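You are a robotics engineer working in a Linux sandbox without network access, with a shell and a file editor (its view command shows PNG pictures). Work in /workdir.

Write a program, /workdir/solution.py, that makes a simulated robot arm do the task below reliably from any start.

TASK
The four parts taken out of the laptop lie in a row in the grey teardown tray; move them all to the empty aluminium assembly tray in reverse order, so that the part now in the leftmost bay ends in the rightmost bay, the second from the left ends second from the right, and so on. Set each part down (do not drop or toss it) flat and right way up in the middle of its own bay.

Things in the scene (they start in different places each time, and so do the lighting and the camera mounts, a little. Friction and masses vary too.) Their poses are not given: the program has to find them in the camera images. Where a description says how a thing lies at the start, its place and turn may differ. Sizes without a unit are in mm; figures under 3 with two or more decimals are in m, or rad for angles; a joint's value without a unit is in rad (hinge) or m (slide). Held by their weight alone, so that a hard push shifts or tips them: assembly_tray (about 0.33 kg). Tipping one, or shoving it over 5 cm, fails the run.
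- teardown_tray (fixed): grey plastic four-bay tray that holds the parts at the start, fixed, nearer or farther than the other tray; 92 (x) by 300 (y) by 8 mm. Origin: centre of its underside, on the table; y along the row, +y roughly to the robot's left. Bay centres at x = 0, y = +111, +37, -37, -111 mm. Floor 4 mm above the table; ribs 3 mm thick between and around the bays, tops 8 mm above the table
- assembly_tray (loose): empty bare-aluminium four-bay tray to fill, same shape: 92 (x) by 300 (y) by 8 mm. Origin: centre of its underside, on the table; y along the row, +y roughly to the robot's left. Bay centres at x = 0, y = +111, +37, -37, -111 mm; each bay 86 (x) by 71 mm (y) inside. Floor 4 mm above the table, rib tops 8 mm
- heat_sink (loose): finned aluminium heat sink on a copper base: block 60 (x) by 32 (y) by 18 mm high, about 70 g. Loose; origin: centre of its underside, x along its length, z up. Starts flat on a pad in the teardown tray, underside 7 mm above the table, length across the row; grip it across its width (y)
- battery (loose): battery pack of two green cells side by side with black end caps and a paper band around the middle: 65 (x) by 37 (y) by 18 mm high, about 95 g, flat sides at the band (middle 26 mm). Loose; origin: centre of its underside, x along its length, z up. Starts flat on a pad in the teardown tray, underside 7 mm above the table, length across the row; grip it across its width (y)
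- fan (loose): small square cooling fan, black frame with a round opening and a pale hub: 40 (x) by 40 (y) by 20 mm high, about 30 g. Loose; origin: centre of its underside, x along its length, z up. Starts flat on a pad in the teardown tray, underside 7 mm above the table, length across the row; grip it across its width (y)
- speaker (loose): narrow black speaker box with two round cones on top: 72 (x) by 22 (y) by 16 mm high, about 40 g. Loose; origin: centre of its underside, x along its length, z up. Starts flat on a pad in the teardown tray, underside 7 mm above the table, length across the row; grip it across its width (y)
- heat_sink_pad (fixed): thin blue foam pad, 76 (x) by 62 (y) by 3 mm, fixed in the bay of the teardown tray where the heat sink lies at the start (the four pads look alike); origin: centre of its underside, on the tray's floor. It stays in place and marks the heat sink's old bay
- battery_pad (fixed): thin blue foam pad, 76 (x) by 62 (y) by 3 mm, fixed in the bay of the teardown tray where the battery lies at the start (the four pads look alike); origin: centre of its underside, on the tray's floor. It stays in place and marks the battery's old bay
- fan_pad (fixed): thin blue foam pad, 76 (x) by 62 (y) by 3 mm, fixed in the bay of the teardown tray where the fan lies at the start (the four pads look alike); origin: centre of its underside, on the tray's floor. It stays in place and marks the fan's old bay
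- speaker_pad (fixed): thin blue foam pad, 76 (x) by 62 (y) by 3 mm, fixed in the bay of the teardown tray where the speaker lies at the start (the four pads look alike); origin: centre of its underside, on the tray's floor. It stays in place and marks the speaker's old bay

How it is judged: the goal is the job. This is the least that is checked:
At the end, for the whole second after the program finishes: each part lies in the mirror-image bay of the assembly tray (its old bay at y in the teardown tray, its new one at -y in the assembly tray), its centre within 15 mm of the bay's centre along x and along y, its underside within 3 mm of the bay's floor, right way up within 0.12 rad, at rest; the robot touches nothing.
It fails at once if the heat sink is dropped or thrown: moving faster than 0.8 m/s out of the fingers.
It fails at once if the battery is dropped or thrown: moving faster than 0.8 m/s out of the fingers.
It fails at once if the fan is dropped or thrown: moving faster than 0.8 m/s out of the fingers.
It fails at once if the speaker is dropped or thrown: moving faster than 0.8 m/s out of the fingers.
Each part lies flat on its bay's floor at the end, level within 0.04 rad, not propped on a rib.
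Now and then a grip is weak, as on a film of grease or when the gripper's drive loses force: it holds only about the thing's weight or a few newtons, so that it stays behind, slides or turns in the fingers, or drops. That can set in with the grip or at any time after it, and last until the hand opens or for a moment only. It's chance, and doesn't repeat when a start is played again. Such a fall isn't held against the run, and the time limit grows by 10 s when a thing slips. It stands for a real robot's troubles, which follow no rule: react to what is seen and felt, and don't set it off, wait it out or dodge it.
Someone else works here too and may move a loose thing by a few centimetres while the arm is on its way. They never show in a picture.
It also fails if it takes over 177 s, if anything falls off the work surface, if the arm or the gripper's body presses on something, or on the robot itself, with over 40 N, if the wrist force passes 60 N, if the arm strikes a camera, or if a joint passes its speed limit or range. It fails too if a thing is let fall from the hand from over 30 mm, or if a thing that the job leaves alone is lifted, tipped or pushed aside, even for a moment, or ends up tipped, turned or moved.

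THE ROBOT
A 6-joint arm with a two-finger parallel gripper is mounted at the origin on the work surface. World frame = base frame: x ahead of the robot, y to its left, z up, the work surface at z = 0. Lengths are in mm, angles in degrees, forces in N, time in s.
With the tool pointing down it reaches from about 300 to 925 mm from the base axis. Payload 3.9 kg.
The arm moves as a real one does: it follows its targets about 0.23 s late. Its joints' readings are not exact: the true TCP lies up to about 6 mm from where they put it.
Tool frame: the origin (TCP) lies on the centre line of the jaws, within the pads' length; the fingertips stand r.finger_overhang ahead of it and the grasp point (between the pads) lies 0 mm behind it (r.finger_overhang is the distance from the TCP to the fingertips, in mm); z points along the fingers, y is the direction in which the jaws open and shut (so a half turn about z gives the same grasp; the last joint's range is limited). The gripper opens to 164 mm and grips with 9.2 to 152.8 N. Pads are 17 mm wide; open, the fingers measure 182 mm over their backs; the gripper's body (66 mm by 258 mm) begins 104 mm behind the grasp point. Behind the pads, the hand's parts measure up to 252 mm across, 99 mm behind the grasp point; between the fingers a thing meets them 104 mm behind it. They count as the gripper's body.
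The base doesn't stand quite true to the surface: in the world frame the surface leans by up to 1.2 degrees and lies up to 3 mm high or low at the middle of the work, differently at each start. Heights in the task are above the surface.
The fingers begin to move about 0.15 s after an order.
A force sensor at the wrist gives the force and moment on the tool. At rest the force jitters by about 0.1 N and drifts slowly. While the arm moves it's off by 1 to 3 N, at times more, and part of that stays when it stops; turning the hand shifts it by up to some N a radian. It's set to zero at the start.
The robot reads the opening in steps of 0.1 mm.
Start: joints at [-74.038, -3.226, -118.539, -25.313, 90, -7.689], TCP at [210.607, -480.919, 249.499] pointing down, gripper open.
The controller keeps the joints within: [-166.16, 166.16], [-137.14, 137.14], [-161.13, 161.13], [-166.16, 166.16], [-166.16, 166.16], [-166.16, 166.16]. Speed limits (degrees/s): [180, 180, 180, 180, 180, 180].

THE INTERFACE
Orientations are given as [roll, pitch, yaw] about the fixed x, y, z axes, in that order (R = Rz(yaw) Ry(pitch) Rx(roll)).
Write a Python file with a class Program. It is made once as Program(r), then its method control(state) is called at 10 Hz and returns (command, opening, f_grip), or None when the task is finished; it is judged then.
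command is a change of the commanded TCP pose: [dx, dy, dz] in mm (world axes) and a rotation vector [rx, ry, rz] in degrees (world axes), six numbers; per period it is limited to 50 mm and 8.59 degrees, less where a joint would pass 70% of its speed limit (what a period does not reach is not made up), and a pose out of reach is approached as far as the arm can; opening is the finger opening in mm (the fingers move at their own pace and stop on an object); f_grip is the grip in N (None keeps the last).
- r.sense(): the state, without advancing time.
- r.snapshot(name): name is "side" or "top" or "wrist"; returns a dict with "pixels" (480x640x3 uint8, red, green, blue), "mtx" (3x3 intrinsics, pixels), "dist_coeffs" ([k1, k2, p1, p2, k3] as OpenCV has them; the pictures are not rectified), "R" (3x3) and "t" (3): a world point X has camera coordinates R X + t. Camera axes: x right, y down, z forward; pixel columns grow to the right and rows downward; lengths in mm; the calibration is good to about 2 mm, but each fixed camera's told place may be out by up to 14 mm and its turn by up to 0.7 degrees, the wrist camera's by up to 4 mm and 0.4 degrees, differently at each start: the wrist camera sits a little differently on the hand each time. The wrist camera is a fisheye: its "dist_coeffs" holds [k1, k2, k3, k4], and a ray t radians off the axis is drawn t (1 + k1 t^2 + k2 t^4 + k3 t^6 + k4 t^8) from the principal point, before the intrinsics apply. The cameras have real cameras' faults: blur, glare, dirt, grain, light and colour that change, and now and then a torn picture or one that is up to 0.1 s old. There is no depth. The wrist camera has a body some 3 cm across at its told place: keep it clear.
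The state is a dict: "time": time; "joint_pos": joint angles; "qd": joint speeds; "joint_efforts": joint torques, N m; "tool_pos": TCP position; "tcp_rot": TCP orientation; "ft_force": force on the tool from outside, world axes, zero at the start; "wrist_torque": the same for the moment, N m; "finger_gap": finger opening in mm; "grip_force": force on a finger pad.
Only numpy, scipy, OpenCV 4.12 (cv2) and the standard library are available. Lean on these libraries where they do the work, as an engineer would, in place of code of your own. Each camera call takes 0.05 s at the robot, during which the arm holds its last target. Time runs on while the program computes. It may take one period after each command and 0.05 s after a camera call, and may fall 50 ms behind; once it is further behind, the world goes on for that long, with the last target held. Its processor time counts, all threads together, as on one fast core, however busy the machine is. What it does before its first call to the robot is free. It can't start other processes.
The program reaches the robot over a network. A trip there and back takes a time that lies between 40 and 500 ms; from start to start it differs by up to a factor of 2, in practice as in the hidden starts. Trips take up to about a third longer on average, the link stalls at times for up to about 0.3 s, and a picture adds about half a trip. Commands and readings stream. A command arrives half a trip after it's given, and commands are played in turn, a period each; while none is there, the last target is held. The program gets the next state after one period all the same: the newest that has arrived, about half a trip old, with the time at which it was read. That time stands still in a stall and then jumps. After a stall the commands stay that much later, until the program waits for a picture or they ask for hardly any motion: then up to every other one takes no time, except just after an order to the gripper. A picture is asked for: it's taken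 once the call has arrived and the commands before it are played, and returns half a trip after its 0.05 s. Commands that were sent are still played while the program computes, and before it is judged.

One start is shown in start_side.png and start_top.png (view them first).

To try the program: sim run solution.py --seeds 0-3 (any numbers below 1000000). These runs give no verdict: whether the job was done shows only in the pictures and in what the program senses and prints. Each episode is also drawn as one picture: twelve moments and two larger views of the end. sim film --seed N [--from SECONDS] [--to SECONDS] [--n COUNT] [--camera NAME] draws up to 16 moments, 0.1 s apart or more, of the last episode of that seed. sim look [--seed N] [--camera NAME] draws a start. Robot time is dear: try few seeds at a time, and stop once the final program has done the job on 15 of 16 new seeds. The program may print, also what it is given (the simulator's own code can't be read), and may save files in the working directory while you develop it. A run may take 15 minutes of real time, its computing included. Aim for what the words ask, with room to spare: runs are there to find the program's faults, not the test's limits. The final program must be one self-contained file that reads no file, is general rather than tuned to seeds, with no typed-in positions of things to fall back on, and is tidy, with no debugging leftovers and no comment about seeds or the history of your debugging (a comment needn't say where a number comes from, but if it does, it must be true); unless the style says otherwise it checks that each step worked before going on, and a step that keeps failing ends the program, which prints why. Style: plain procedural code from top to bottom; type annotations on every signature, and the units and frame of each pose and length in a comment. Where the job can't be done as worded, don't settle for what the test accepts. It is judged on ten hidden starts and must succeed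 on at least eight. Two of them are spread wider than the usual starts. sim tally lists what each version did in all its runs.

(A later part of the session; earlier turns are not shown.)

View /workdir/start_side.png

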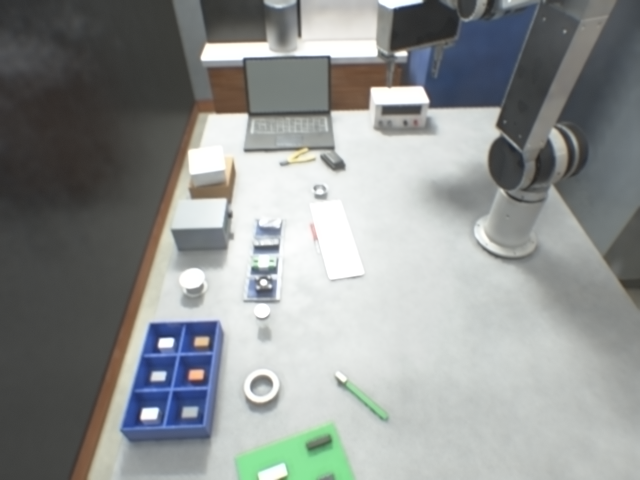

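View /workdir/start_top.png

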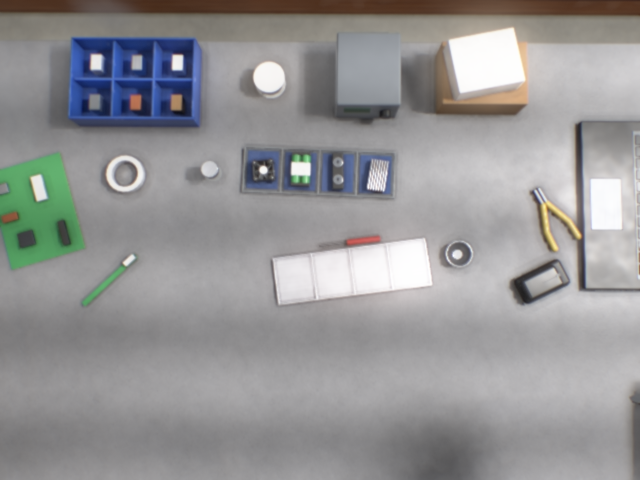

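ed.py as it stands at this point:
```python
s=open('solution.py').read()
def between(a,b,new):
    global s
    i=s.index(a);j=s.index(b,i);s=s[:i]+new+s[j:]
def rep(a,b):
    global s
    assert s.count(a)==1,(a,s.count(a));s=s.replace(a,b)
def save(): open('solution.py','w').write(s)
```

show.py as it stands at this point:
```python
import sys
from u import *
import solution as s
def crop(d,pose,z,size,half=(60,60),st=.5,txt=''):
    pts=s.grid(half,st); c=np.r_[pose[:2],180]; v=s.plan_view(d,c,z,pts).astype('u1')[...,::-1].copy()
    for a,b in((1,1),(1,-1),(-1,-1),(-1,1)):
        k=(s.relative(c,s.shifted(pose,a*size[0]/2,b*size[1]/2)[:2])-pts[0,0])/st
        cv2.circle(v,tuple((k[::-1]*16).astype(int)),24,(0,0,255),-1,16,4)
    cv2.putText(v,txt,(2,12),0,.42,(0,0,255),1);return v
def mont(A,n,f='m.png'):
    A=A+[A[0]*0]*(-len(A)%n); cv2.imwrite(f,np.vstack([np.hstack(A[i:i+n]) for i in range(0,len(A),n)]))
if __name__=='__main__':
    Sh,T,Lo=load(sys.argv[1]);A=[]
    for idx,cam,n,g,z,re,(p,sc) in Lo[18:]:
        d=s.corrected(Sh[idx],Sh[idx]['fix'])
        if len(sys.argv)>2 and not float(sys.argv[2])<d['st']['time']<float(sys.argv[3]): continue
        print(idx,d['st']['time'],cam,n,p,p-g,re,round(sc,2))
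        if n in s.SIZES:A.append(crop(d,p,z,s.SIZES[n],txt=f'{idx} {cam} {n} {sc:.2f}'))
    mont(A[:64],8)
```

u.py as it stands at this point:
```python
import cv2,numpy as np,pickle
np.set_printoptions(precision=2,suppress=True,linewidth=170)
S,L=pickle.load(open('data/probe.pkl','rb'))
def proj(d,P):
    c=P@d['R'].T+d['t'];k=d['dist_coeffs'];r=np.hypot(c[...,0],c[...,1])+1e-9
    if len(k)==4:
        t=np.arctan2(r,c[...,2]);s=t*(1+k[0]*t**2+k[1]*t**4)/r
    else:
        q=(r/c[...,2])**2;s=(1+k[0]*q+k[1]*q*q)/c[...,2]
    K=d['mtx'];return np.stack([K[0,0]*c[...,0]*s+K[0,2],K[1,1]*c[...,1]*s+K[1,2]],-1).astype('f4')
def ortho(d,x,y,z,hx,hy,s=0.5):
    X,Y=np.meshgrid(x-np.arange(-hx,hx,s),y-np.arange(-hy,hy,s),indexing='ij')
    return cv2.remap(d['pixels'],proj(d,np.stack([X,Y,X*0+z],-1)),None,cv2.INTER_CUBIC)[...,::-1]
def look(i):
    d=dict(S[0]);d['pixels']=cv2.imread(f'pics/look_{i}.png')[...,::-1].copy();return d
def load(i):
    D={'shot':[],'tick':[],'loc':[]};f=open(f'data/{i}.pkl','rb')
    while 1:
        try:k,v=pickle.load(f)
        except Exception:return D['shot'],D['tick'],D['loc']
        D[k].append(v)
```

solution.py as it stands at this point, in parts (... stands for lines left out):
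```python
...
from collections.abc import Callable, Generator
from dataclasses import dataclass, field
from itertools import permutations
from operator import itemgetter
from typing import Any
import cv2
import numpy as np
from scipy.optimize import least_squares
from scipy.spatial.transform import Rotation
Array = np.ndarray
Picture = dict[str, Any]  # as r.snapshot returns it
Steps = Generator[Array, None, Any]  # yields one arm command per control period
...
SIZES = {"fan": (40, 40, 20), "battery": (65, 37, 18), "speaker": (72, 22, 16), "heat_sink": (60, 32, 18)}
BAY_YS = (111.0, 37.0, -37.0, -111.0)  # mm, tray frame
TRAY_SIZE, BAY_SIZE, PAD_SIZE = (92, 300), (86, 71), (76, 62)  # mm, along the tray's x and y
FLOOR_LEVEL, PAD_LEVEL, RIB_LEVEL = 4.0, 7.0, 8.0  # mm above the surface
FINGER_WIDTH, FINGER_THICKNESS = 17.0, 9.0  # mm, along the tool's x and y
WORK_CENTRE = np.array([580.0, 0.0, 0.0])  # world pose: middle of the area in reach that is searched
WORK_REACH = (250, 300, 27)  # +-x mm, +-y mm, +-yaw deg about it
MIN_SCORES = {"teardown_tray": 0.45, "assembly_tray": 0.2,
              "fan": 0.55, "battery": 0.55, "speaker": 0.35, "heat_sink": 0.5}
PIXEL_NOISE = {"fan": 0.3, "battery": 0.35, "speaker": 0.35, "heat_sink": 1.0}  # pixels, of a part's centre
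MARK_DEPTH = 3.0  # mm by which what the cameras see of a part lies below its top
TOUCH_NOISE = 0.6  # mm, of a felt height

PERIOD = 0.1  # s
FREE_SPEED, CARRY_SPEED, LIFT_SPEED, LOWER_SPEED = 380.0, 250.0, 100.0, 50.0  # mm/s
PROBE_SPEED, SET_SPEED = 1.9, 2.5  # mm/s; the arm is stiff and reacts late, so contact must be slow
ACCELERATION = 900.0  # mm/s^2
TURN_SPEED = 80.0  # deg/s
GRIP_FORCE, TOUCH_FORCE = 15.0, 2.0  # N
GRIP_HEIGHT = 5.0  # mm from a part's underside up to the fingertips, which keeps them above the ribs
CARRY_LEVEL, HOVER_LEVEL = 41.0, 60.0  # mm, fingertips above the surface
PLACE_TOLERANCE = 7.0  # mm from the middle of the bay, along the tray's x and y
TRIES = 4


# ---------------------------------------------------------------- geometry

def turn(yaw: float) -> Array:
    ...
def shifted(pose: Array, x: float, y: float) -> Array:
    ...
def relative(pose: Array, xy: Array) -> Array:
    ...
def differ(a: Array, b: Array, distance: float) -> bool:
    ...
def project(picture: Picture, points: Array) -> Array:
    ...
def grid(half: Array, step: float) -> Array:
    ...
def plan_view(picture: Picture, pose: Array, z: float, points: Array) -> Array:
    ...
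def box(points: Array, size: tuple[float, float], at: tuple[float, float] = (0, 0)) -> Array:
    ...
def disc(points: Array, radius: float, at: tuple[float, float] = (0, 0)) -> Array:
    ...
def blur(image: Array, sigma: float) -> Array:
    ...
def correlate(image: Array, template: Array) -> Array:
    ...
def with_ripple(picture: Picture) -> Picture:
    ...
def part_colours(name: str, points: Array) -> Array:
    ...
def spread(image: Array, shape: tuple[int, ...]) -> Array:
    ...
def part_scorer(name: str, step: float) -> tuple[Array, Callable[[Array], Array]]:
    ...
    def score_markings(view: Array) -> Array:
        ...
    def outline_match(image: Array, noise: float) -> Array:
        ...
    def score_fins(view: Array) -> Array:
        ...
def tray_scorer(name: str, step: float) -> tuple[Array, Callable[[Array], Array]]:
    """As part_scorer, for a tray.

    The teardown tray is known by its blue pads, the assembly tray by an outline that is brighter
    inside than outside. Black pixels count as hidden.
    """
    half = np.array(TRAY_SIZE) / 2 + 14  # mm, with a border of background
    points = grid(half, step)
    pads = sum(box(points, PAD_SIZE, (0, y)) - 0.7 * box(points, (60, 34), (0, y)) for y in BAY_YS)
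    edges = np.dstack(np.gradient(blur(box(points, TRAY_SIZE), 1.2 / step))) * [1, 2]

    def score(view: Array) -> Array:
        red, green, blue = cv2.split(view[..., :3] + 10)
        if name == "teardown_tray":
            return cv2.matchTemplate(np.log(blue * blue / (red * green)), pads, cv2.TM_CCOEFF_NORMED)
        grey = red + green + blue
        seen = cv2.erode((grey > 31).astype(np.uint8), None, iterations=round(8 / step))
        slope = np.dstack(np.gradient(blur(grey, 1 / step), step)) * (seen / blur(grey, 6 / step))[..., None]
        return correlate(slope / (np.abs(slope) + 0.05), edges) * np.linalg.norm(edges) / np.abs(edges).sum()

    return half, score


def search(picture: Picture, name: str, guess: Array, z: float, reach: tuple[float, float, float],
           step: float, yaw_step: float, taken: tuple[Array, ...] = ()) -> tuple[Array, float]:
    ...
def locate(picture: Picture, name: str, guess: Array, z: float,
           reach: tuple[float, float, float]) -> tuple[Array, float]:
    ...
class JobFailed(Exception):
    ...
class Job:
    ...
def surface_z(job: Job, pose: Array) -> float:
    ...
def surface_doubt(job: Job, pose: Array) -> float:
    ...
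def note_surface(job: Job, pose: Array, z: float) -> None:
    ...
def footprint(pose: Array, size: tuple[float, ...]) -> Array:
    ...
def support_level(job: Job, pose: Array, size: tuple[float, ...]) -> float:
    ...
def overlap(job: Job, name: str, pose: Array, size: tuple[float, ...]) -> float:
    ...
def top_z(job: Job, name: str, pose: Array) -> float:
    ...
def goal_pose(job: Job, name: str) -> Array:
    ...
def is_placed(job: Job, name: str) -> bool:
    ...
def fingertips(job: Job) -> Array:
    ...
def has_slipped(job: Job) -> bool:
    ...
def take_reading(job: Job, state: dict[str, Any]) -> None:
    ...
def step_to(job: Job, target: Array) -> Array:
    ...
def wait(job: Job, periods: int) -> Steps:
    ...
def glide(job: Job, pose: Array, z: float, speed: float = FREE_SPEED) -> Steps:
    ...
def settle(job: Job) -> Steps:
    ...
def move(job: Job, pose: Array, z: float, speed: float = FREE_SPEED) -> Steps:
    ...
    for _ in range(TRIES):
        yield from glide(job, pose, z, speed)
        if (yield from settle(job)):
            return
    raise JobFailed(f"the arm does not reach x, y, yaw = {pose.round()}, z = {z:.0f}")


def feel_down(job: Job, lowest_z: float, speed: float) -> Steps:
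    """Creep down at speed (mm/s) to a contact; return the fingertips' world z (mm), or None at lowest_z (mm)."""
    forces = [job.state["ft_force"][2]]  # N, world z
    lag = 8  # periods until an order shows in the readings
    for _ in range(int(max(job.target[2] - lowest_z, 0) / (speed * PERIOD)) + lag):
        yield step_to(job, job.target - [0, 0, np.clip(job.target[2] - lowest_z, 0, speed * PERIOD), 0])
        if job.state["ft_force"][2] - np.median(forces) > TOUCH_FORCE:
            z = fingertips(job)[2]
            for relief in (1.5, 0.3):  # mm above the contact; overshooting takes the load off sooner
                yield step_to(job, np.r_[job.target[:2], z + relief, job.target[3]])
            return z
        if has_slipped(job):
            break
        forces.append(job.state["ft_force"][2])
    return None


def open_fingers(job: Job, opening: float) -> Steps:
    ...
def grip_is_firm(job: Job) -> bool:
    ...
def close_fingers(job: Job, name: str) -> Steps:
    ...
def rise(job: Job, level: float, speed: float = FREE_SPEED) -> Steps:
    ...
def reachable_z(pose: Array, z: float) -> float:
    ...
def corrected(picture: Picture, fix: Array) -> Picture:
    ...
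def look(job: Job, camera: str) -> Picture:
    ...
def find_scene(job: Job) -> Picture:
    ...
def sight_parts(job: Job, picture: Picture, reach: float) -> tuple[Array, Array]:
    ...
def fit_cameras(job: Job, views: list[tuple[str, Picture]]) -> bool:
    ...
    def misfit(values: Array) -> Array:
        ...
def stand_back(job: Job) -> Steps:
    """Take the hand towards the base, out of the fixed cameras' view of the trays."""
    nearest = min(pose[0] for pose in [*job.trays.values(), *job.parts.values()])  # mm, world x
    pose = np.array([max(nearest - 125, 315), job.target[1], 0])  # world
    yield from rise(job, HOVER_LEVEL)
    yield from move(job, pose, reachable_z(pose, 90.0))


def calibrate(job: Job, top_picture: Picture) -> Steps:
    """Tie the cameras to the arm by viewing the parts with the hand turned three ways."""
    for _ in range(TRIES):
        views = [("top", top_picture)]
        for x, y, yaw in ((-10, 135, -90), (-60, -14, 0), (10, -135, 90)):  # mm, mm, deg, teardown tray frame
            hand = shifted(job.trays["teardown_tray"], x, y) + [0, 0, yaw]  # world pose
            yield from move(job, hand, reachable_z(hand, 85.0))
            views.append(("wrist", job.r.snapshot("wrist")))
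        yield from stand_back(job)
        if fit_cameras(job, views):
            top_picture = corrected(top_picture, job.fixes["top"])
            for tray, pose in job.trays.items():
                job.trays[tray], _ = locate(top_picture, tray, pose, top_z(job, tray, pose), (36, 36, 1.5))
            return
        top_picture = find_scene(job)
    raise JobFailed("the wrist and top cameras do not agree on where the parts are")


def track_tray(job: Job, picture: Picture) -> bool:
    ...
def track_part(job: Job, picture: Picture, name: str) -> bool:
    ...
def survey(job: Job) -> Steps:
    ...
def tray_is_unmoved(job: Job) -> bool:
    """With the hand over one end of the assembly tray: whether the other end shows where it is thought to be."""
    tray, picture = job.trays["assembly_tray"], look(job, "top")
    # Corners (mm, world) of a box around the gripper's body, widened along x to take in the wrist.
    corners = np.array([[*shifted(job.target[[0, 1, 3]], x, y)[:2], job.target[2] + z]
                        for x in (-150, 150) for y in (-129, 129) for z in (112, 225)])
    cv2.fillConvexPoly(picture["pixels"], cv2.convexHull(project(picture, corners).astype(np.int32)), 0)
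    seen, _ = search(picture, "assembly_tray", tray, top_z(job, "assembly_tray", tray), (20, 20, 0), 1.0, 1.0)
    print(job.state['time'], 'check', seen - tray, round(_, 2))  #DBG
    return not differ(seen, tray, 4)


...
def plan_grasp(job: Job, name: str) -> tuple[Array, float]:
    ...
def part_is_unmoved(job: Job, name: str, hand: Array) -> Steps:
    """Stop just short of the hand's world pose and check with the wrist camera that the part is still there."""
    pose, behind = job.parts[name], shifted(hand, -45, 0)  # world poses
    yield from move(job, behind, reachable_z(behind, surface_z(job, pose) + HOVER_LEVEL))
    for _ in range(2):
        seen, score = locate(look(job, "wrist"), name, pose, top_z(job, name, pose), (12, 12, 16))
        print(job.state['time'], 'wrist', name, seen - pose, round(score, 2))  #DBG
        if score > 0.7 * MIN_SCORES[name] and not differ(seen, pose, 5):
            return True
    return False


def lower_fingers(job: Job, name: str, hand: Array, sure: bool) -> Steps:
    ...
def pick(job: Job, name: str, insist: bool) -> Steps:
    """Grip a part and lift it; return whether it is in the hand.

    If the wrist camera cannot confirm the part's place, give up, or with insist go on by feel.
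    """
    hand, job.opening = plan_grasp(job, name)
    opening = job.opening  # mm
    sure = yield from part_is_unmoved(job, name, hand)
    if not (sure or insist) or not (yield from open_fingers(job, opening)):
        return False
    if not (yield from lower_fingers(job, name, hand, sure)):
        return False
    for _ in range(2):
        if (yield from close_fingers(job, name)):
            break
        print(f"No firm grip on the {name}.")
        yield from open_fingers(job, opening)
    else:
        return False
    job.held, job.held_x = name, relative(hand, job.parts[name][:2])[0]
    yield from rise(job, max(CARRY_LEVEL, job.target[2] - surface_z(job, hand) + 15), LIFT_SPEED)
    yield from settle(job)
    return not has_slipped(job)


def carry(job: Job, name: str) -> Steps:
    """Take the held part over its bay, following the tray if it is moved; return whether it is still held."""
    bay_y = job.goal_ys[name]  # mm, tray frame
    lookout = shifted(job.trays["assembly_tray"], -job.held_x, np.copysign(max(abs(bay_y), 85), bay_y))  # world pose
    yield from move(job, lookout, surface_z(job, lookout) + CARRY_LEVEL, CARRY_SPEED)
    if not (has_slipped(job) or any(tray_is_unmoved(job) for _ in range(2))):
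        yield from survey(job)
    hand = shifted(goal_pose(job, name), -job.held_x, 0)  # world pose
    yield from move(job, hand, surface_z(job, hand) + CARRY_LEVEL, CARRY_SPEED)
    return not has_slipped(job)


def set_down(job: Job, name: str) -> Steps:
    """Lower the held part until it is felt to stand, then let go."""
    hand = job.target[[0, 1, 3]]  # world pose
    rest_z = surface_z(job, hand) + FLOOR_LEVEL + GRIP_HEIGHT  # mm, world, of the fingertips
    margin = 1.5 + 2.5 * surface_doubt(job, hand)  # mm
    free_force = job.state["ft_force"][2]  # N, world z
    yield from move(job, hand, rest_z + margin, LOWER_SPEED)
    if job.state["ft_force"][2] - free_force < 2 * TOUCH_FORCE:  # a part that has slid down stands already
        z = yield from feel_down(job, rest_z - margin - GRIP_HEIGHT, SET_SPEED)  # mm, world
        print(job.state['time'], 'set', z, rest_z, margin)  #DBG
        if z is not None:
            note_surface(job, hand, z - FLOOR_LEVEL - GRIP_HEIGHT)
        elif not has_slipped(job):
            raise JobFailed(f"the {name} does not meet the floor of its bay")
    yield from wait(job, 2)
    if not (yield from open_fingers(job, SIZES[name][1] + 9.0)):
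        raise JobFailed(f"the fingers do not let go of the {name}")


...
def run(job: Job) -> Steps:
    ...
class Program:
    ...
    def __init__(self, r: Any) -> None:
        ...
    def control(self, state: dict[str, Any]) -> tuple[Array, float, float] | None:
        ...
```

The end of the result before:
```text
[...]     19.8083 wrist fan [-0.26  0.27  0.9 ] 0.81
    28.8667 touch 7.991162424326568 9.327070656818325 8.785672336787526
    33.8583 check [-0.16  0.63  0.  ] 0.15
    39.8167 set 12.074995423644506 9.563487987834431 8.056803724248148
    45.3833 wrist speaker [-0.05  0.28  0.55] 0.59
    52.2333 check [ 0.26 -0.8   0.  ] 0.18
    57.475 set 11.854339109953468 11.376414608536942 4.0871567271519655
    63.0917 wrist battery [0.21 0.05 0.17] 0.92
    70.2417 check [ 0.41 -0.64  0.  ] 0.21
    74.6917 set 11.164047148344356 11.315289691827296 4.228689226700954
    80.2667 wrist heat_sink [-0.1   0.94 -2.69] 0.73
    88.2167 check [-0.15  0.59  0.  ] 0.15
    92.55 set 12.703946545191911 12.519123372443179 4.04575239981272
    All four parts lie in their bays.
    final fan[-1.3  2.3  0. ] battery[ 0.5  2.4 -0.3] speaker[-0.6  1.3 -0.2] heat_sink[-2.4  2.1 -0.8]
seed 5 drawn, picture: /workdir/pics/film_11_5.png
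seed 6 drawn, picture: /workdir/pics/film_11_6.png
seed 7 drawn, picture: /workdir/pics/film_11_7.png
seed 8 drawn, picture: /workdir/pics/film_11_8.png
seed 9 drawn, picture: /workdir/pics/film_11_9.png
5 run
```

```bash
cd /workdir; python3 - <<'E'
from ed import *
rep('''    return not differ(seen, tray, 4)''','''    return bool((np.abs(relative(tray, seen[:2])) < (4, 8)).all())  # mm; a bay has less room along x''')
rep('''    yield from rise(job, max(CARRY_LEVEL, job.target[2] - surface_z(job, hand) + 15), LIFT_SPEED)
    yield from settle(job)
    return not has_slipped(job)
''','''    grip_z = job.target[2]  # mm, world
    yield from rise(job, max(CARRY_LEVEL, grip_z - surface_z(job, hand) + 15), LIFT_SPEED)
    yield from settle(job)
    if not (has_slipped(job) or grip_is_firm(job)):
        print(f"The grip on the {name} has weakened; putting it back.")
        yield from move(job, hand, grip_z + 0.5, LOWER_SPEED)
        yield from open_fingers(job, opening)
        return False
    return not has_slipped(job)
''')
save()
E
cat > inject.py <<'E'

_carry=carry; _n=[0]
def carry(job,name):
    _n[0]+=1
    if _n[0] in (2,4):
        rng=np.random.default_rng(int(job.r.id)+_n[0])
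        here=job.target[[0,1,3]]; f=rng.uniform(.2,.9); p=here+f*(goal_pose(job,name)-here)+[0,0,rng.uniform(-35,35)]
        yield from move(job,p,job.target[2],200)
        if overlap(job,name,p,(SIZES[name][0]+6,SIZES[name][1]+6))<1: yield from move(job,p,surface_z(job,p)+31,50)
        print('INJECT',name,f,p)
        yield from open_fingers(job,SIZES[name][1]+5)
        yield from wait(job,3)
        return False
    return (yield from _carry(job,name))
E
cat solution.py wrap.py inject.py > dev.py; sim run dev.py --seeds 10-13
```

```text
seed 10: ran (168.06 s, 6.86 s of it while the program computed)
  peaks (forces smoothed over 0.04 s; joint_speed as a share of its limit): {'wrist_N': 15.61, 'joint_speed': 0.51}
  printed:
    ID 26886
    calib [-0.1  0.1  0.6  0.7  1.6  7.4 -0.1 -0.1 -0.2 -2.2  1.6 -0.5  0.4] [ 0.71 11.75] [4 4 4 4] 0.8
    21.2667 wrist battery [ 0.   -0.26 -3.52] 0.91
    27.9917 touch 11.995879207747723 7.535276085241627 8.372002237086955
    33.0917 check [-0.58 -0.95  0.  ] 0.14
    40.2583 set 12.183199019181096 12.620822336310598 6.304766713482268
    46.4667 wrist fan [ 1.05 -0.38 -2.27] 0.71
    INJECT fan 0.5339128854666975 [594.9   -8.19 -14.02]
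    58.6083 PART fan [-5.06  4.57  4.7 ] 0.7801775835127523
    62.425 wrist fan [ 1.24 -0.73  1.98] 0.76
    73.5917 careful None 4.109424267016565 0.0 0.0
    77.725 check [-0.14  0.61  0.  ] 0.18
    84.0 set 12.986865485472777 13.198954398464512 4.277000058849693
    90.3917 wrist heat_sink [2.24 0.24 1.06] 0.69
    97.7917 touch 10.332987360073254 10.996190295674198 4.7231381486675845
    INJECT heat_sink 0.8933118336761137 [650.81  84.15  18.32]
    108.2833 PART heat_sink [2.25 6.25 2.59] 0.812406151774878
    112.0167 wrist heat_sink [12.99  9.27 24.  ] 0.05
    112.0167 wrist heat_sink [12.95  9.24 24.  ] 0.05
    122.7917 careful None 5.018721960318732 8.0 8.0
    126.725 check [0.1  0.59 0.  ] 0.21
    130.0917 set 17.609583565187858 14.240035101784791 3.7162712082977674
    136.4 wrist speaker [-0.61 -0.04  2.05] 0.51
    The speaker slipped from the fingers.
    149.3167 wrist speaker [ 0.18 -0.46  1.54] 0.52
    157.7833 check [-0.03 -0.54  0.  ] 0.16
    162.0583 set 12.223063616979935 10.979763682347162 3.69630526403587
    All four parts lie in their bays.
    final fan[ 0.5  0.3 -0. ] battery[ 0.4  1.3 -0.1] speaker[ 0.2  1.  -0.2] heat_sink[-1.  -1.1 -0.5]
seed 11: ran (138.78 s, 6.2 s of it while the program computed)
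  peaks (forces smoothed over 0.04 s; joint_speed as a share of its limit): {'wrist_N': 27.95, 'joint_speed': 0.51}
  printed:
    ID 92134
    calib [-0.4  0.1 -0.   2.5  8.5  8.3 -0.1  0.1  0.1  1.7  2.3  0.5 -2.4] [2.52 8.65] [4 4 4 4] 1.1
    20.6583 wrist fan [0.61 0.28 0.06] 0.7
    28.3583 touch 7.529949492962828 5.12355322632124 8.620068517797359
    34.2583 check [-0.35  0.16  0.  ] 0.16
    42.2 set 9.339788912334651 9.784687005409845 8.696536386327264
    48.4833 wrist heat_sink [1.14 0.26 0.91] 0.68
    INJECT heat_sink 0.3231871559703366 [559.15  55.24  -1.4 ]
    60.1083 PART heat_sink [-4.08 -0.33  0.17] 0.7773990666857238
    63.575 wrist heat_sink [ 0.19 -0.08  0.57] 0.41
    71.1167 check [-0.29 -0.03  0.  ] 0.1
    76.325 set 10.92970578688194 8.912742217563206 3.745404860279043
    82.725 wrist battery [-0.59  0.97 -1.69] 0.91
    INJECT battery 0.8021989972100743 [634.4  163.56 -30.03]
    95.1417 PART battery [-38.31   0.13   0.78] 0.7834300924469006
    98.6 wrist battery [-0.97 -0.58 -1.47] 0.72
    108.8833 careful None 0.3393534782396573 8.0 8.0
    112.8 check [-0.05  0.07  0.  ] 0.19
    121.0083 wrist speaker [-0.28 -0.18  0.5 ] 0.54
    128.6667 check [-0.19 -0.09  0.  ] 0.09
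    132.975 set 11.02759282019354 10.03617750188275 3.9264089164170075
    All four parts lie in their bays.
    final fan[ 3.2  0.1 -1.3] battery[ 1.5 -0.  -0.7] speaker[ 0.8  0.  -0.2] heat_sink[-0.4 -0.6 -1.7]
seed 12: ran (156.23 s, 5.87 s of it while the program computed)
  peaks (forces smoothed over 0.04 s; joint_speed as a share of its limit): {'wrist_N': 15.95, 'joint_speed': 0.5}
  printed:
    ID 43572
    calib [-0.1 -0.2  0.3 -1.2  1.6  9.7  0.   0.  -0.1 -0.4 -0.3 -3.1  5.1] [0.1  4.44] [4 3 4 4] 2.6
    20.7 wrist battery [-0.77  0.13  0.65] 0.95
    29.6833 touch 12.244245114598737 11.692319631969877 8.69675184059051
    34.975 check [-0.02 -0.1   0.  ] 0.19
    44.7 set 10.407447174521224 14.954449993986639 7.98924121103287
    51.2917 wrist fan [0.07 0.03 0.19] 0.79
    INJECT fan 0.5364223671005817 [507.25   6.24 -18.33]
    67.1917 wrist fan [-1.04  0.16 -0.88] 0.76
    78.3083 careful None 3.2390019048693475 8.0 0.0
    83.1 check [ 0.   -0.22  0.  ] 0.19
    89.175 set 10.476225989221344 10.01227244843029 4.183936796374624
    95.625 wrist heat_sink [-0.14 -0.99 -1.82] 0.86
    INJECT heat_sink 0.6814777680448175 [486.75   4.44  29.33]
    107.9333 PART heat_sink [ 9.02  3.34 -1.59] 0.8282498647339859
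    111.5667 wrist heat_sink [-1.16 -0.65 -0.72] 0.48
    121.8833 careful None 3.116474254956978 8.0 8.0
    126.1833 check [0.09 0.6  0.  ] 0.22
    135.3417 wrist speaker [0.63 0.41 0.74] 0.59
    145.3917 check [-0.06 -0.24  0.  ] 0.21
    150.4333 set 9.409584701529841 9.848432967202157 4.032989589511373
    All four parts lie in their bays.
    final fan[ 0.4 -0.2 -2. ] battery[-0.1 -1.1 -0.1] speaker[2.4 0.9 0.2] heat_sink[-1.7  0.4  0.6]
seed 13: ran (152.28 s, 6.87 s of it while the program computed)
  peaks (forces smoothed over 0.04 s; joint_speed as a share of its limit): {'wrist_N': 15.47, 'joint_speed': 0.48}
  printed:
    ID 11901
    calib [ 0.2 -0.1  0.3 -2.7 -5.   4.6  0.1  0.1  0.1  2.3  0.2 -1.7  3.3] [0.13 1.23] [4 4 4 4] 0.8
    21.8 wrist battery [ 1.09 -0.08 -0.52] 0.82
    30.875 touch 10.847342895956842 10.547139085602439 9.481857345095428
    36.0 check [0.25 1.43 0.  ] 0.17
    42.9167 set 13.760029904157449 12.678734626798121 7.264769908092713
    49.075 wrist fan [-0.08  0.23  0.85] 0.68
    INJECT fan 0.5076094317606412 [522.44 125.73  14.12]
    60.8 PART fan [  6.83   1.63 -91.58] 0.7840732991645741
    64.675 wrist fan [-0.46 -1.12  2.11] 0.69
    75.8417 careful None 4.239589923202861 0.0 0.0
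    No firm grip on the fan.
    81.6583 check [-0.31 -1.27  0.  ] 0.2
    87.5083 set 13.889545060330548 13.693126777182083 4.0223105269549
    90.6083 PART fan [-5.32  0.8  -0.14] 0.8019739286719287
    94.4 wrist heat_sink [ 1.92 -0.96  0.78] 0.72
    INJECT heat_sink 0.8524146436940363 [454.02  51.36 -16.98]
    105.7333 PART heat_sink [-2.19 -7.22 16.22] 0.7624570102826016
    109.35 wrist heat_sink [7.27 0.44 3.33] 0.62
    109.35 wrist heat_sink [7.89 0.3  3.09] 0.61
    120.15 careful None 4.660617753105068 8.0 8.0
    123.6583 check [0.2  1.29 0.  ] 0.21
    128.3417 set 13.760414534743216 13.754450292921977 4.2055530776303005
    134.3917 wrist speaker [ 1.03 -0.31 -1.6 ] 0.36
    142.8083 check [-0.19 -1.26  0.  ] 0.22
    146.975 set 15.263145142529208 13.89568155309762 3.9767385312979946
    All four parts lie in their bays.
    final fan[-4.3  0.3 -0. ] battery[-1.9  1.6  0.3] speaker[-0.1 -1.2 -0. ] heat_sink[ 0.  -0.4 -0.1]
seed 10 drawn, picture: /workdir/pics/film_15_10.png
seed 11 drawn, picture: /workdir/pics/film_15_11.png
seed 12 drawn, picture: /workdir/pics/film_15_12.png
seed 13 drawn, picture: /workdir/pics/film_15_13.png
4 run
```

```bash
cd /workdir; cat > fin.py <<'E'
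from show import *
A=[]
for i in sys.argv[1:]:
  Sh,T,Lo=load(i)
  d=[d for d in Sh if d['name']=='top' and not d['held']][-1]
  l=[l for l in Lo if l[2]=='assembly_tray' and l[1]=='top'][-1]
  A.append(crop(s.corrected(d,d['fix']),l[6][0],l[4],s.TRAY_SIZE,(75,170),.55,i))
mont(A,min(3,len(A)))
E
python3 fin.py 26886 92134 43572 11901 15070 01195 79849 28682 01368; python3 -c "
from u import *
for i,a,b in (('92134',114,115.8),('43572',127.5,129.3)):
  Sh,T,Lo=load(i)
  for st,t,o,h in T:
    if a<st['time']<b: print(st['time'],round(t[2],2),round(st['tool_pos'][2]-11,2),st['ft_force'],o,round(st['finger_gap'],1),round(st['grip_force'],1))
"
```

View /workdir/m.png

View /workdir/pics/film_15_11.png

```text
114.0083 17.42 40.87 [-0.17 -0.   -0.27] 31.5 36.5 14.9
114.0833 15.0 39.75 [ 0.19 -0.06 -0.1 ] 31.5 36.5 14.9
114.2 14.16 36.11 [-0.17  0.27 -0.43] 31.5 36.5 14.9
114.3 14.16 31.75 [ 0.09 -0.42 -0.16] 31.5 36.5 14.9
114.4083 14.16 26.86 [ 0.77 -0.27 -0.12] 31.5 36.5 14.9
114.5 14.16 22.95 [-0.22 -0.24 -0.16] 31.5 36.5 14.9
114.6 14.16 19.29 [ 0.37 -0.57 -0.55] 31.5 36.5 14.9
114.6833 14.16 17.36 [ 0.5  -0.72  1.87] 31.5 36.5 14.9
114.8 14.16 16.26 [ 0.46 -0.36  3.86] 31.5 36.5 14.9
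114.9 14.16 15.69 [ 0.77 -0.01  4.09] 31.5 36.5 15.0
114.9833 14.16 15.26 [0.75 0.1  3.92] 31.5 36.5 15.0
115.0917 14.16 14.99 [0.97 0.19 4.48] 31.5 36.5 15.0
115.2 14.16 14.84 [0.94 0.08 4.2 ] 31.5 36.5 15.0
115.3083 14.16 14.72 [0.86 0.14 3.83] 46.0 36.5 15.0
115.3917 14.16 14.64 [0.95 0.01 4.15] 46.0 36.5 15.0
115.5 14.16 14.59 [1.   0.14 4.36] 46.0 36.5 15.0
115.6083 14.16 14.64 [0.95 0.1  4.3 ] 46.0 36.5 15.0
115.6917 14.16 14.59 [0.91 0.07 4.35] 46.0 36.5 15.0
127.55 15.97 43.69 [-0.27  0.09 -0.66] 26.5 32.4 14.8
127.7 15.12 41.96 [-1.03  0.2  -0.27] 26.5 32.4 14.8
127.7917 15.12 39.61 [-0.36 -0.21 -0.4 ] 26.5 32.4 14.8
127.8917 15.12 35.96 [-0.66  0.92 -0.15] 26.5 32.4 14.8
127.9833 15.12 32.03 [-0.9  -0.06 -0.83] 26.5 32.4 14.8
128.05 15.12 29.02 [-0.41 -0.54 -0.78] 26.5 32.4 14.8
128.2 15.12 22.66 [-0.27 -0.45 -0.62] 26.5 32.4 14.8
128.3 15.12 19.37 [-0.68 -0.01  0.32] 26.5 32.4 14.8
128.3833 15.12 17.83 [-1.86  0.01  4.59] 26.5 32.4 14.8
128.4667 15.12 16.92 [-1.56  0.11  4.31] 26.5 32.3 14.8
128.5583 15.12 16.29 [-1.43  0.76  3.88] 26.5 32.3 14.8
128.675 15.12 15.91 [-0.96  0.66  3.67] 26.5 32.3 14.8
128.7917 15.12 15.74 [-0.99  0.6   3.91] 26.5 32.3 14.8
128.9 15.12 15.67 [-0.86  0.46  3.78] 41.0 32.3 14.8
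129.0 15.12 15.65 [-0.87  0.38  4.  ] 41.0 32.3 14.8
129.0917 15.12 15.65 [-0.78  0.43  3.97] 41.0 32.3 14.8
129.2 15.12 15.64 [-0.75  0.23  4.  ] 41.0 32.3 14.8
129.2917 15.12 15.58 [-0.43  0.45  3.66] 41.0 32.3 14.8
```

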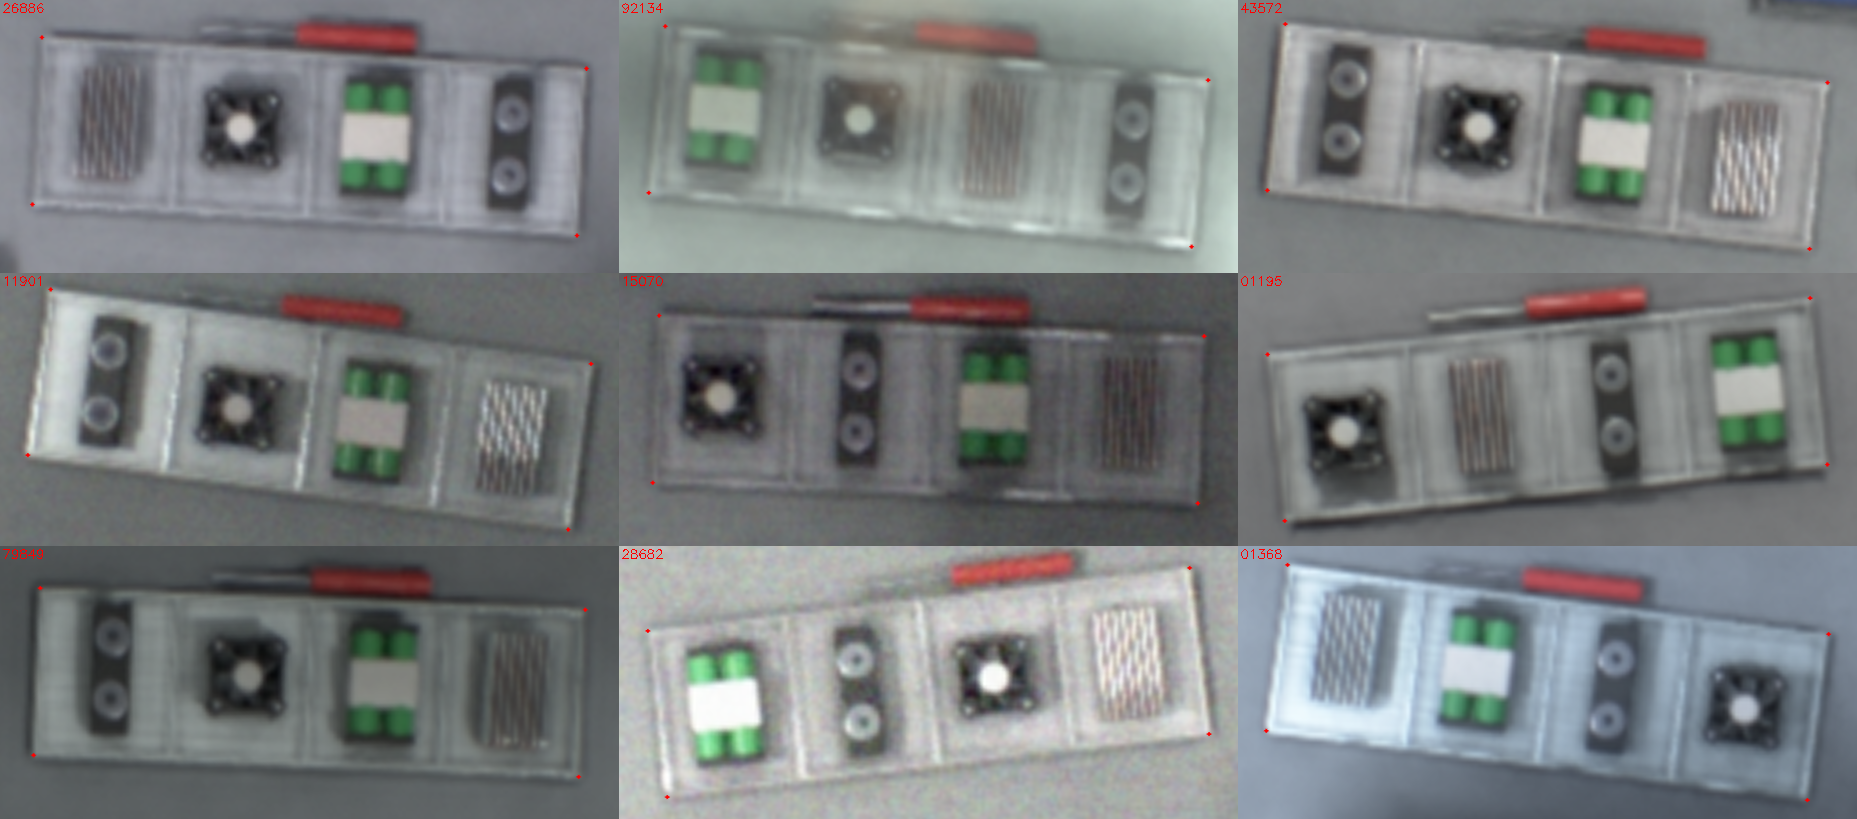

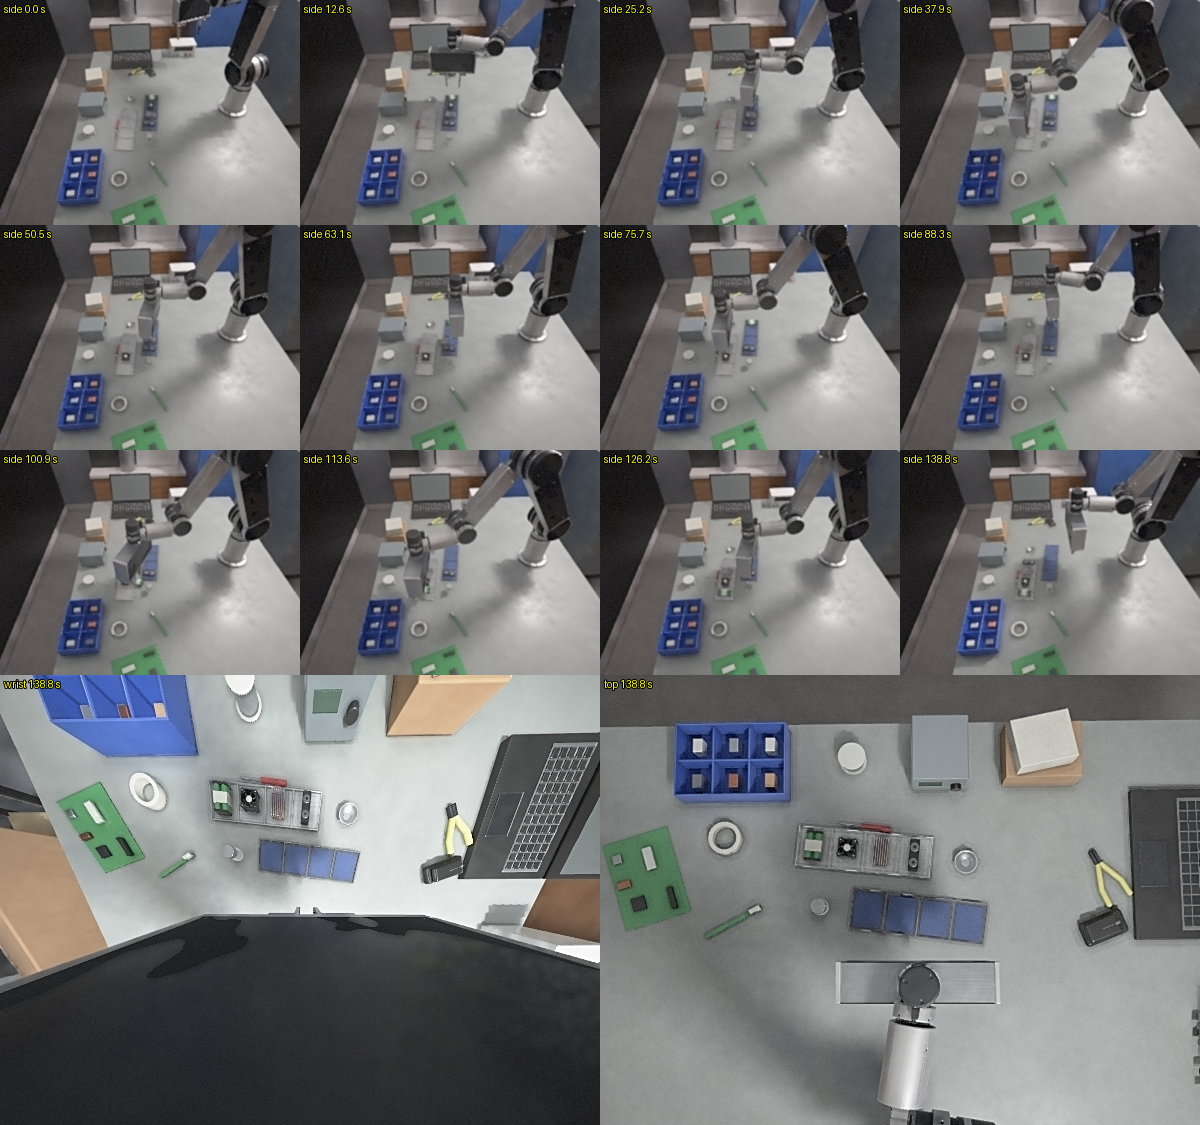

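```bash
cd /workdir; cat > t5.py <<'E'
from show import *
A=[]
for i in ('00605','01195','29065'):
  Sh,T,Lo=load(i);fx={d['name']:d['fix'] for d in Sh}
  TT=[l[6][0] for l in Lo if l[2]=='teardown_tray'][-1];B=[l[6][0] for l in Lo if l[2]=='assembly_tray' and l[1]=='top'][-1]
  for c,k in ((s.shifted(TT,0,215),3),(s.shifted(B,0,-215),1)):
    d=s.corrected(Sh[k],fx['wrist']);C=-d['R'].T@d['t'];u=c[:2]-C[:2];u/=np.linalg.norm(u)
    Z,W=np.meshgrid(np.arange(110,-40,-.4),np.arange(-60,60,.4),indexing='ij')
    v=cv2.remap(d['pixels'],s.project(d,np.dstack([c[0]+W*u[1],c[1]-W*u[0],Z])).astype('f4'),None,2)[...,::-1].copy()
    v=cv2.normalize(v,None,0,255,cv2.NORM_MINMAX)
    for z in range(0,101,20):cv2.putText(v,f'_{z}',(0,int((110-z)/.4)),0,.45,(0,0,255))
    A.append(v)
mont(A,6)
half,sc=s.tray_scorer('assembly_tray',2.);pts=s.grid(half+[250,300],2.)
o=[]
for i in [*range(1,13),*range(14,38)]:
    d=look(i);B,_=s.locate(d,'assembly_tray',s.WORK_CENTRE,8,s.WORK_REACH)
    m=sc(s.plan_view(d,np.r_[580,0,B[2]],8,pts));a=m.max();r,c=np.unravel_index(m.argmax(),m.shape);m[r-12:r+13,c-12:c+13]=0;o.append((round(float(a),2),round(float(m.max()),2)))
print(o)
E
python3 t5.py
```

View /workdir/m.png

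```text
[(0.45, 0.26), (0.32, 0.26), (0.41, 0.28), (0.28, 0.24), (0.35, 0.32), (0.45, 0.26), (0.37, 0.26), (0.43, 0.31), (0.42, 0.33), (0.28, 0.21), (0.3, 0.25), (0.25, 0.21), (0.44, 0.31), (0.39, 0.25), (0.48, 0.34), (0.47, 0.36), (0.29, 0.25), (0.36, 0.23), (0.33, 0.27), (0.44, 0.34), (0.39, 0.28), (0.53, 0.34), (0.41, 0.26), (0.42, 0.32), (0.52, 0.32), (0.36, 0.3), (0.31, 0.27), (0.32, 0.27), (0.49, 0.37), (0.47, 0.29), (0.47, 0.3), (0.31, 0.26), (0.47, 0.28), (0.51, 0.32), (0.42, 0.33), (0.5, 0.3)]
```

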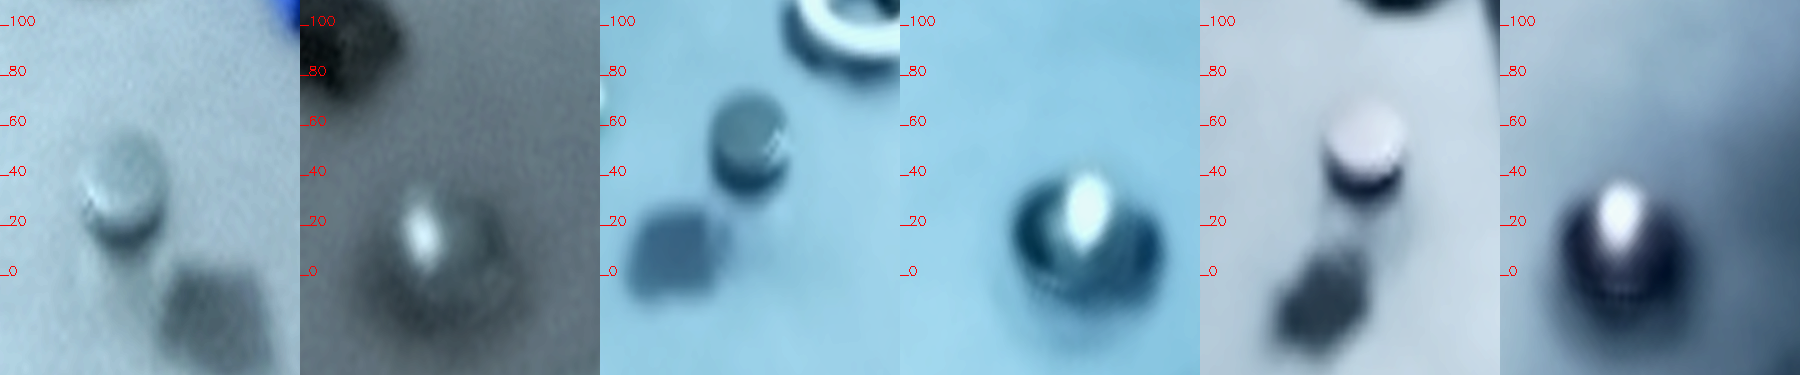

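```bash
cd /workdir; python3 - <<'E'
from ed import *
rep('''    half = np.array(TRAY_SIZE) / 2 + 14  # mm, with a border of background''','''    half = np.array(TRAY_SIZE) / 2 + (14, 14 if name == "teardown_tray" else 64)  # mm, with background''')
rep('''1.2 / step))) * [1, 2]
''','''1.2 / step))) * [1, 2]
    # Long edges that run on past an end count against a match: it would be a bay off.
    edges -= edges[:, [edges.shape[1] // 2]] * (np.abs(points[..., 1:]) > TRAY_SIZE[1] / 2 + 6)
''')
rep('''CARRY_LEVEL, HOVER_LEVEL = 41.0, 60.0  # mm, fingertips above the surface''','''CARRY_LEVEL = 41.0  # mm, fingertips above the surface: a held part clears the other parts
CLEAR_LEVEL = 95.0  # mm, likewise: it clears the things that stand around the trays''')
import ed
ed.s=ed.s.replace('HOVER_LEVEL','CLEAR_LEVEL')
rep('reachable_z(pose, 90.0)','reachable_z(pose, surface_z(job, pose) + CLEAR_LEVEL)')
rep('reachable_z(hand, 85.0)','reachable_z(hand, CLEAR_LEVEL)')
rep('shifted(hand, -45, 0)','shifted(hand, -36, 0)')
rep('''def carry(''','''def way_is_clear(job: Job, start: Array, end: Array) -> bool:
    """Whether the straight way between two world poses keeps off the table beyond the trays' ends."""
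    for tray in job.trays.values():
        x, y = np.abs(relative(tray, np.linspace(start[:2], end[:2], 50))).T  # mm, tray frame
        if ((x < TRAY_SIZE[0]) & (y > TRAY_SIZE[1] / 2)).any():
            return False
    return True


def carry_to(job: Job, hand: Array) -> Steps:
    """Take the hand to a world pose at carrying level: low where the way is clear, otherwise over the top."""
    here = job.target[[0, 1, 3]]  # world pose
    if job.target[2] - surface_z(job, here) > CARRY_LEVEL + 5 or not way_is_clear(job, here, hand):
        yield from rise(job, CLEAR_LEVEL, LIFT_SPEED)
        yield from glide(job, hand, surface_z(job, hand) + CLEAR_LEVEL, CARRY_SPEED)
        yield from wait(job, 2)
    yield from move(job, hand, surface_z(job, hand) + CARRY_LEVEL, CARRY_SPEED)


def carry(''')
rep('    yield from move(job, lookout, surface_z(job, lookout) + CARRY_LEVEL, CARRY_SPEED)','    yield from carry_to(job, lookout)')
rep('''    yield from move(job, hand, surface_z(job, hand) + CARRY_LEVEL, CARRY_SPEED)
    return not''','''    yield from carry_to(job, hand)
    return not''')
rep('''GRIP_FORCE, TOUCH_FORCE = 15.0, 2.0  # N''','''GRIP_FORCE = 15.0  # N
TOUCH_FORCE, SEAT_FORCE = 2.0, 5.5  # N: a contact, and enough to press a tilted part flat''')
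rep('''lowest_z: float, speed: float) -> Steps:
    """Creep down at speed (mm/s) to a contact; return the fingertips' world z (mm), or None at lowest_z (mm)."""''','''lowest_z: float, speed: float, force: float = TOUCH_FORCE) -> Steps:
    """Creep down at speed (mm/s) until the load has grown by force (N).

    Returns the fingertips' world z (mm) there, or None if they reach lowest_z (mm, world) freely.
    """''')
rep('np.median(forces) > TOUCH_FORCE','np.median(forces) > force')
between('''    if job.state["ft_force"][2] - free_force''','''        print(job.state['time'], 'set''','''    load = max(job.state["ft_force"][2] - free_force, 0)  # N; a part that has slid down stands already
    if load < 2 * SEAT_FORCE:
        force = max(SEAT_FORCE - load, TOUCH_FORCE)  # N
        z = yield from feel_down(job, rest_z - margin - GRIP_HEIGHT, SET_SPEED, force)  # mm, world
''')
save()
from u import *
import solution as s
from scipy.optimize import least_squares
Sh,T,Lo=load('00605')
top,wr,side=[s.corrected(d,d['fix']) for d in Sh if d['held']][:3]
for o,px in ((side,(276,289)),(wr,(171,155))):
  print(least_squares(lambda X:np.r_[s.project(top,X)-(234,186),s.project(o,X)-px],[650,190,50]).x)
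E
cat >> t5.py <<'E'
import glob
o=[]
for f in glob.glob('data/[0-9]*.pkl'):
    d=load(f[5:10])[0][0];B,b=s.locate(d,'assembly_tray',s.WORK_CENTRE,8,s.WORK_REACH)
    m=sc(s.plan_view(d,np.r_[580,0,round(B[2]/1.5)*1.5],8,pts));a=m.max();r,c=np.unravel_index(m.argmax(),m.shape);m[r-12:r+13,c-12:c+13]=0;o.append((round(b,2),round(float(a),2),round(float(m.max()),2)))
print(o)
E
python3 t5.py
```

```text
[658.65 184.87  30.61]
[661.96 183.08  40.03]
[(0.37, 0.21), (0.26, 0.21), (0.33, 0.2), (0.23, 0.18), (0.28, 0.24), (0.36, 0.2), (0.3, 0.2), (0.35, 0.24), (0.35, 0.26), (0.23, 0.17), (0.24, 0.19), (0.2, 0.16), (0.36, 0.24), (0.31, 0.19), (0.39, 0.25), (0.38, 0.28), (0.23, 0.2), (0.29, 0.18), (0.27, 0.21), (0.35, 0.27), (0.32, 0.21), (0.41, 0.25), (0.34, 0.2), (0.34, 0.24), (0.42, 0.24), (0.29, 0.22), (0.25, 0.22), (0.27, 0.21), (0.4, 0.28), (0.38, 0.22), (0.39, 0.23), (0.26, 0.21), (0.38, 0.21), (0.42, 0.24), (0.35, 0.26), (0.4, 0.23)]
[(0.4, 0.35, 0.2), (0.38, 0.3, 0.17), (0.43, 0.35, 0.22), (0.41, 0.35, 0.2), (0.32, 0.26, 0.18), (0.43, 0.37, 0.27), (0.35, 0.31, 0.2), (0.37, 0.27, 0.19), (0.42, 0.34, 0.23), (0.38, 0.31, 0.19), (0.35, 0.26, 0.19), (0.47, 0.4, 0.25), (0.39, 0.32, 0.22)]
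```

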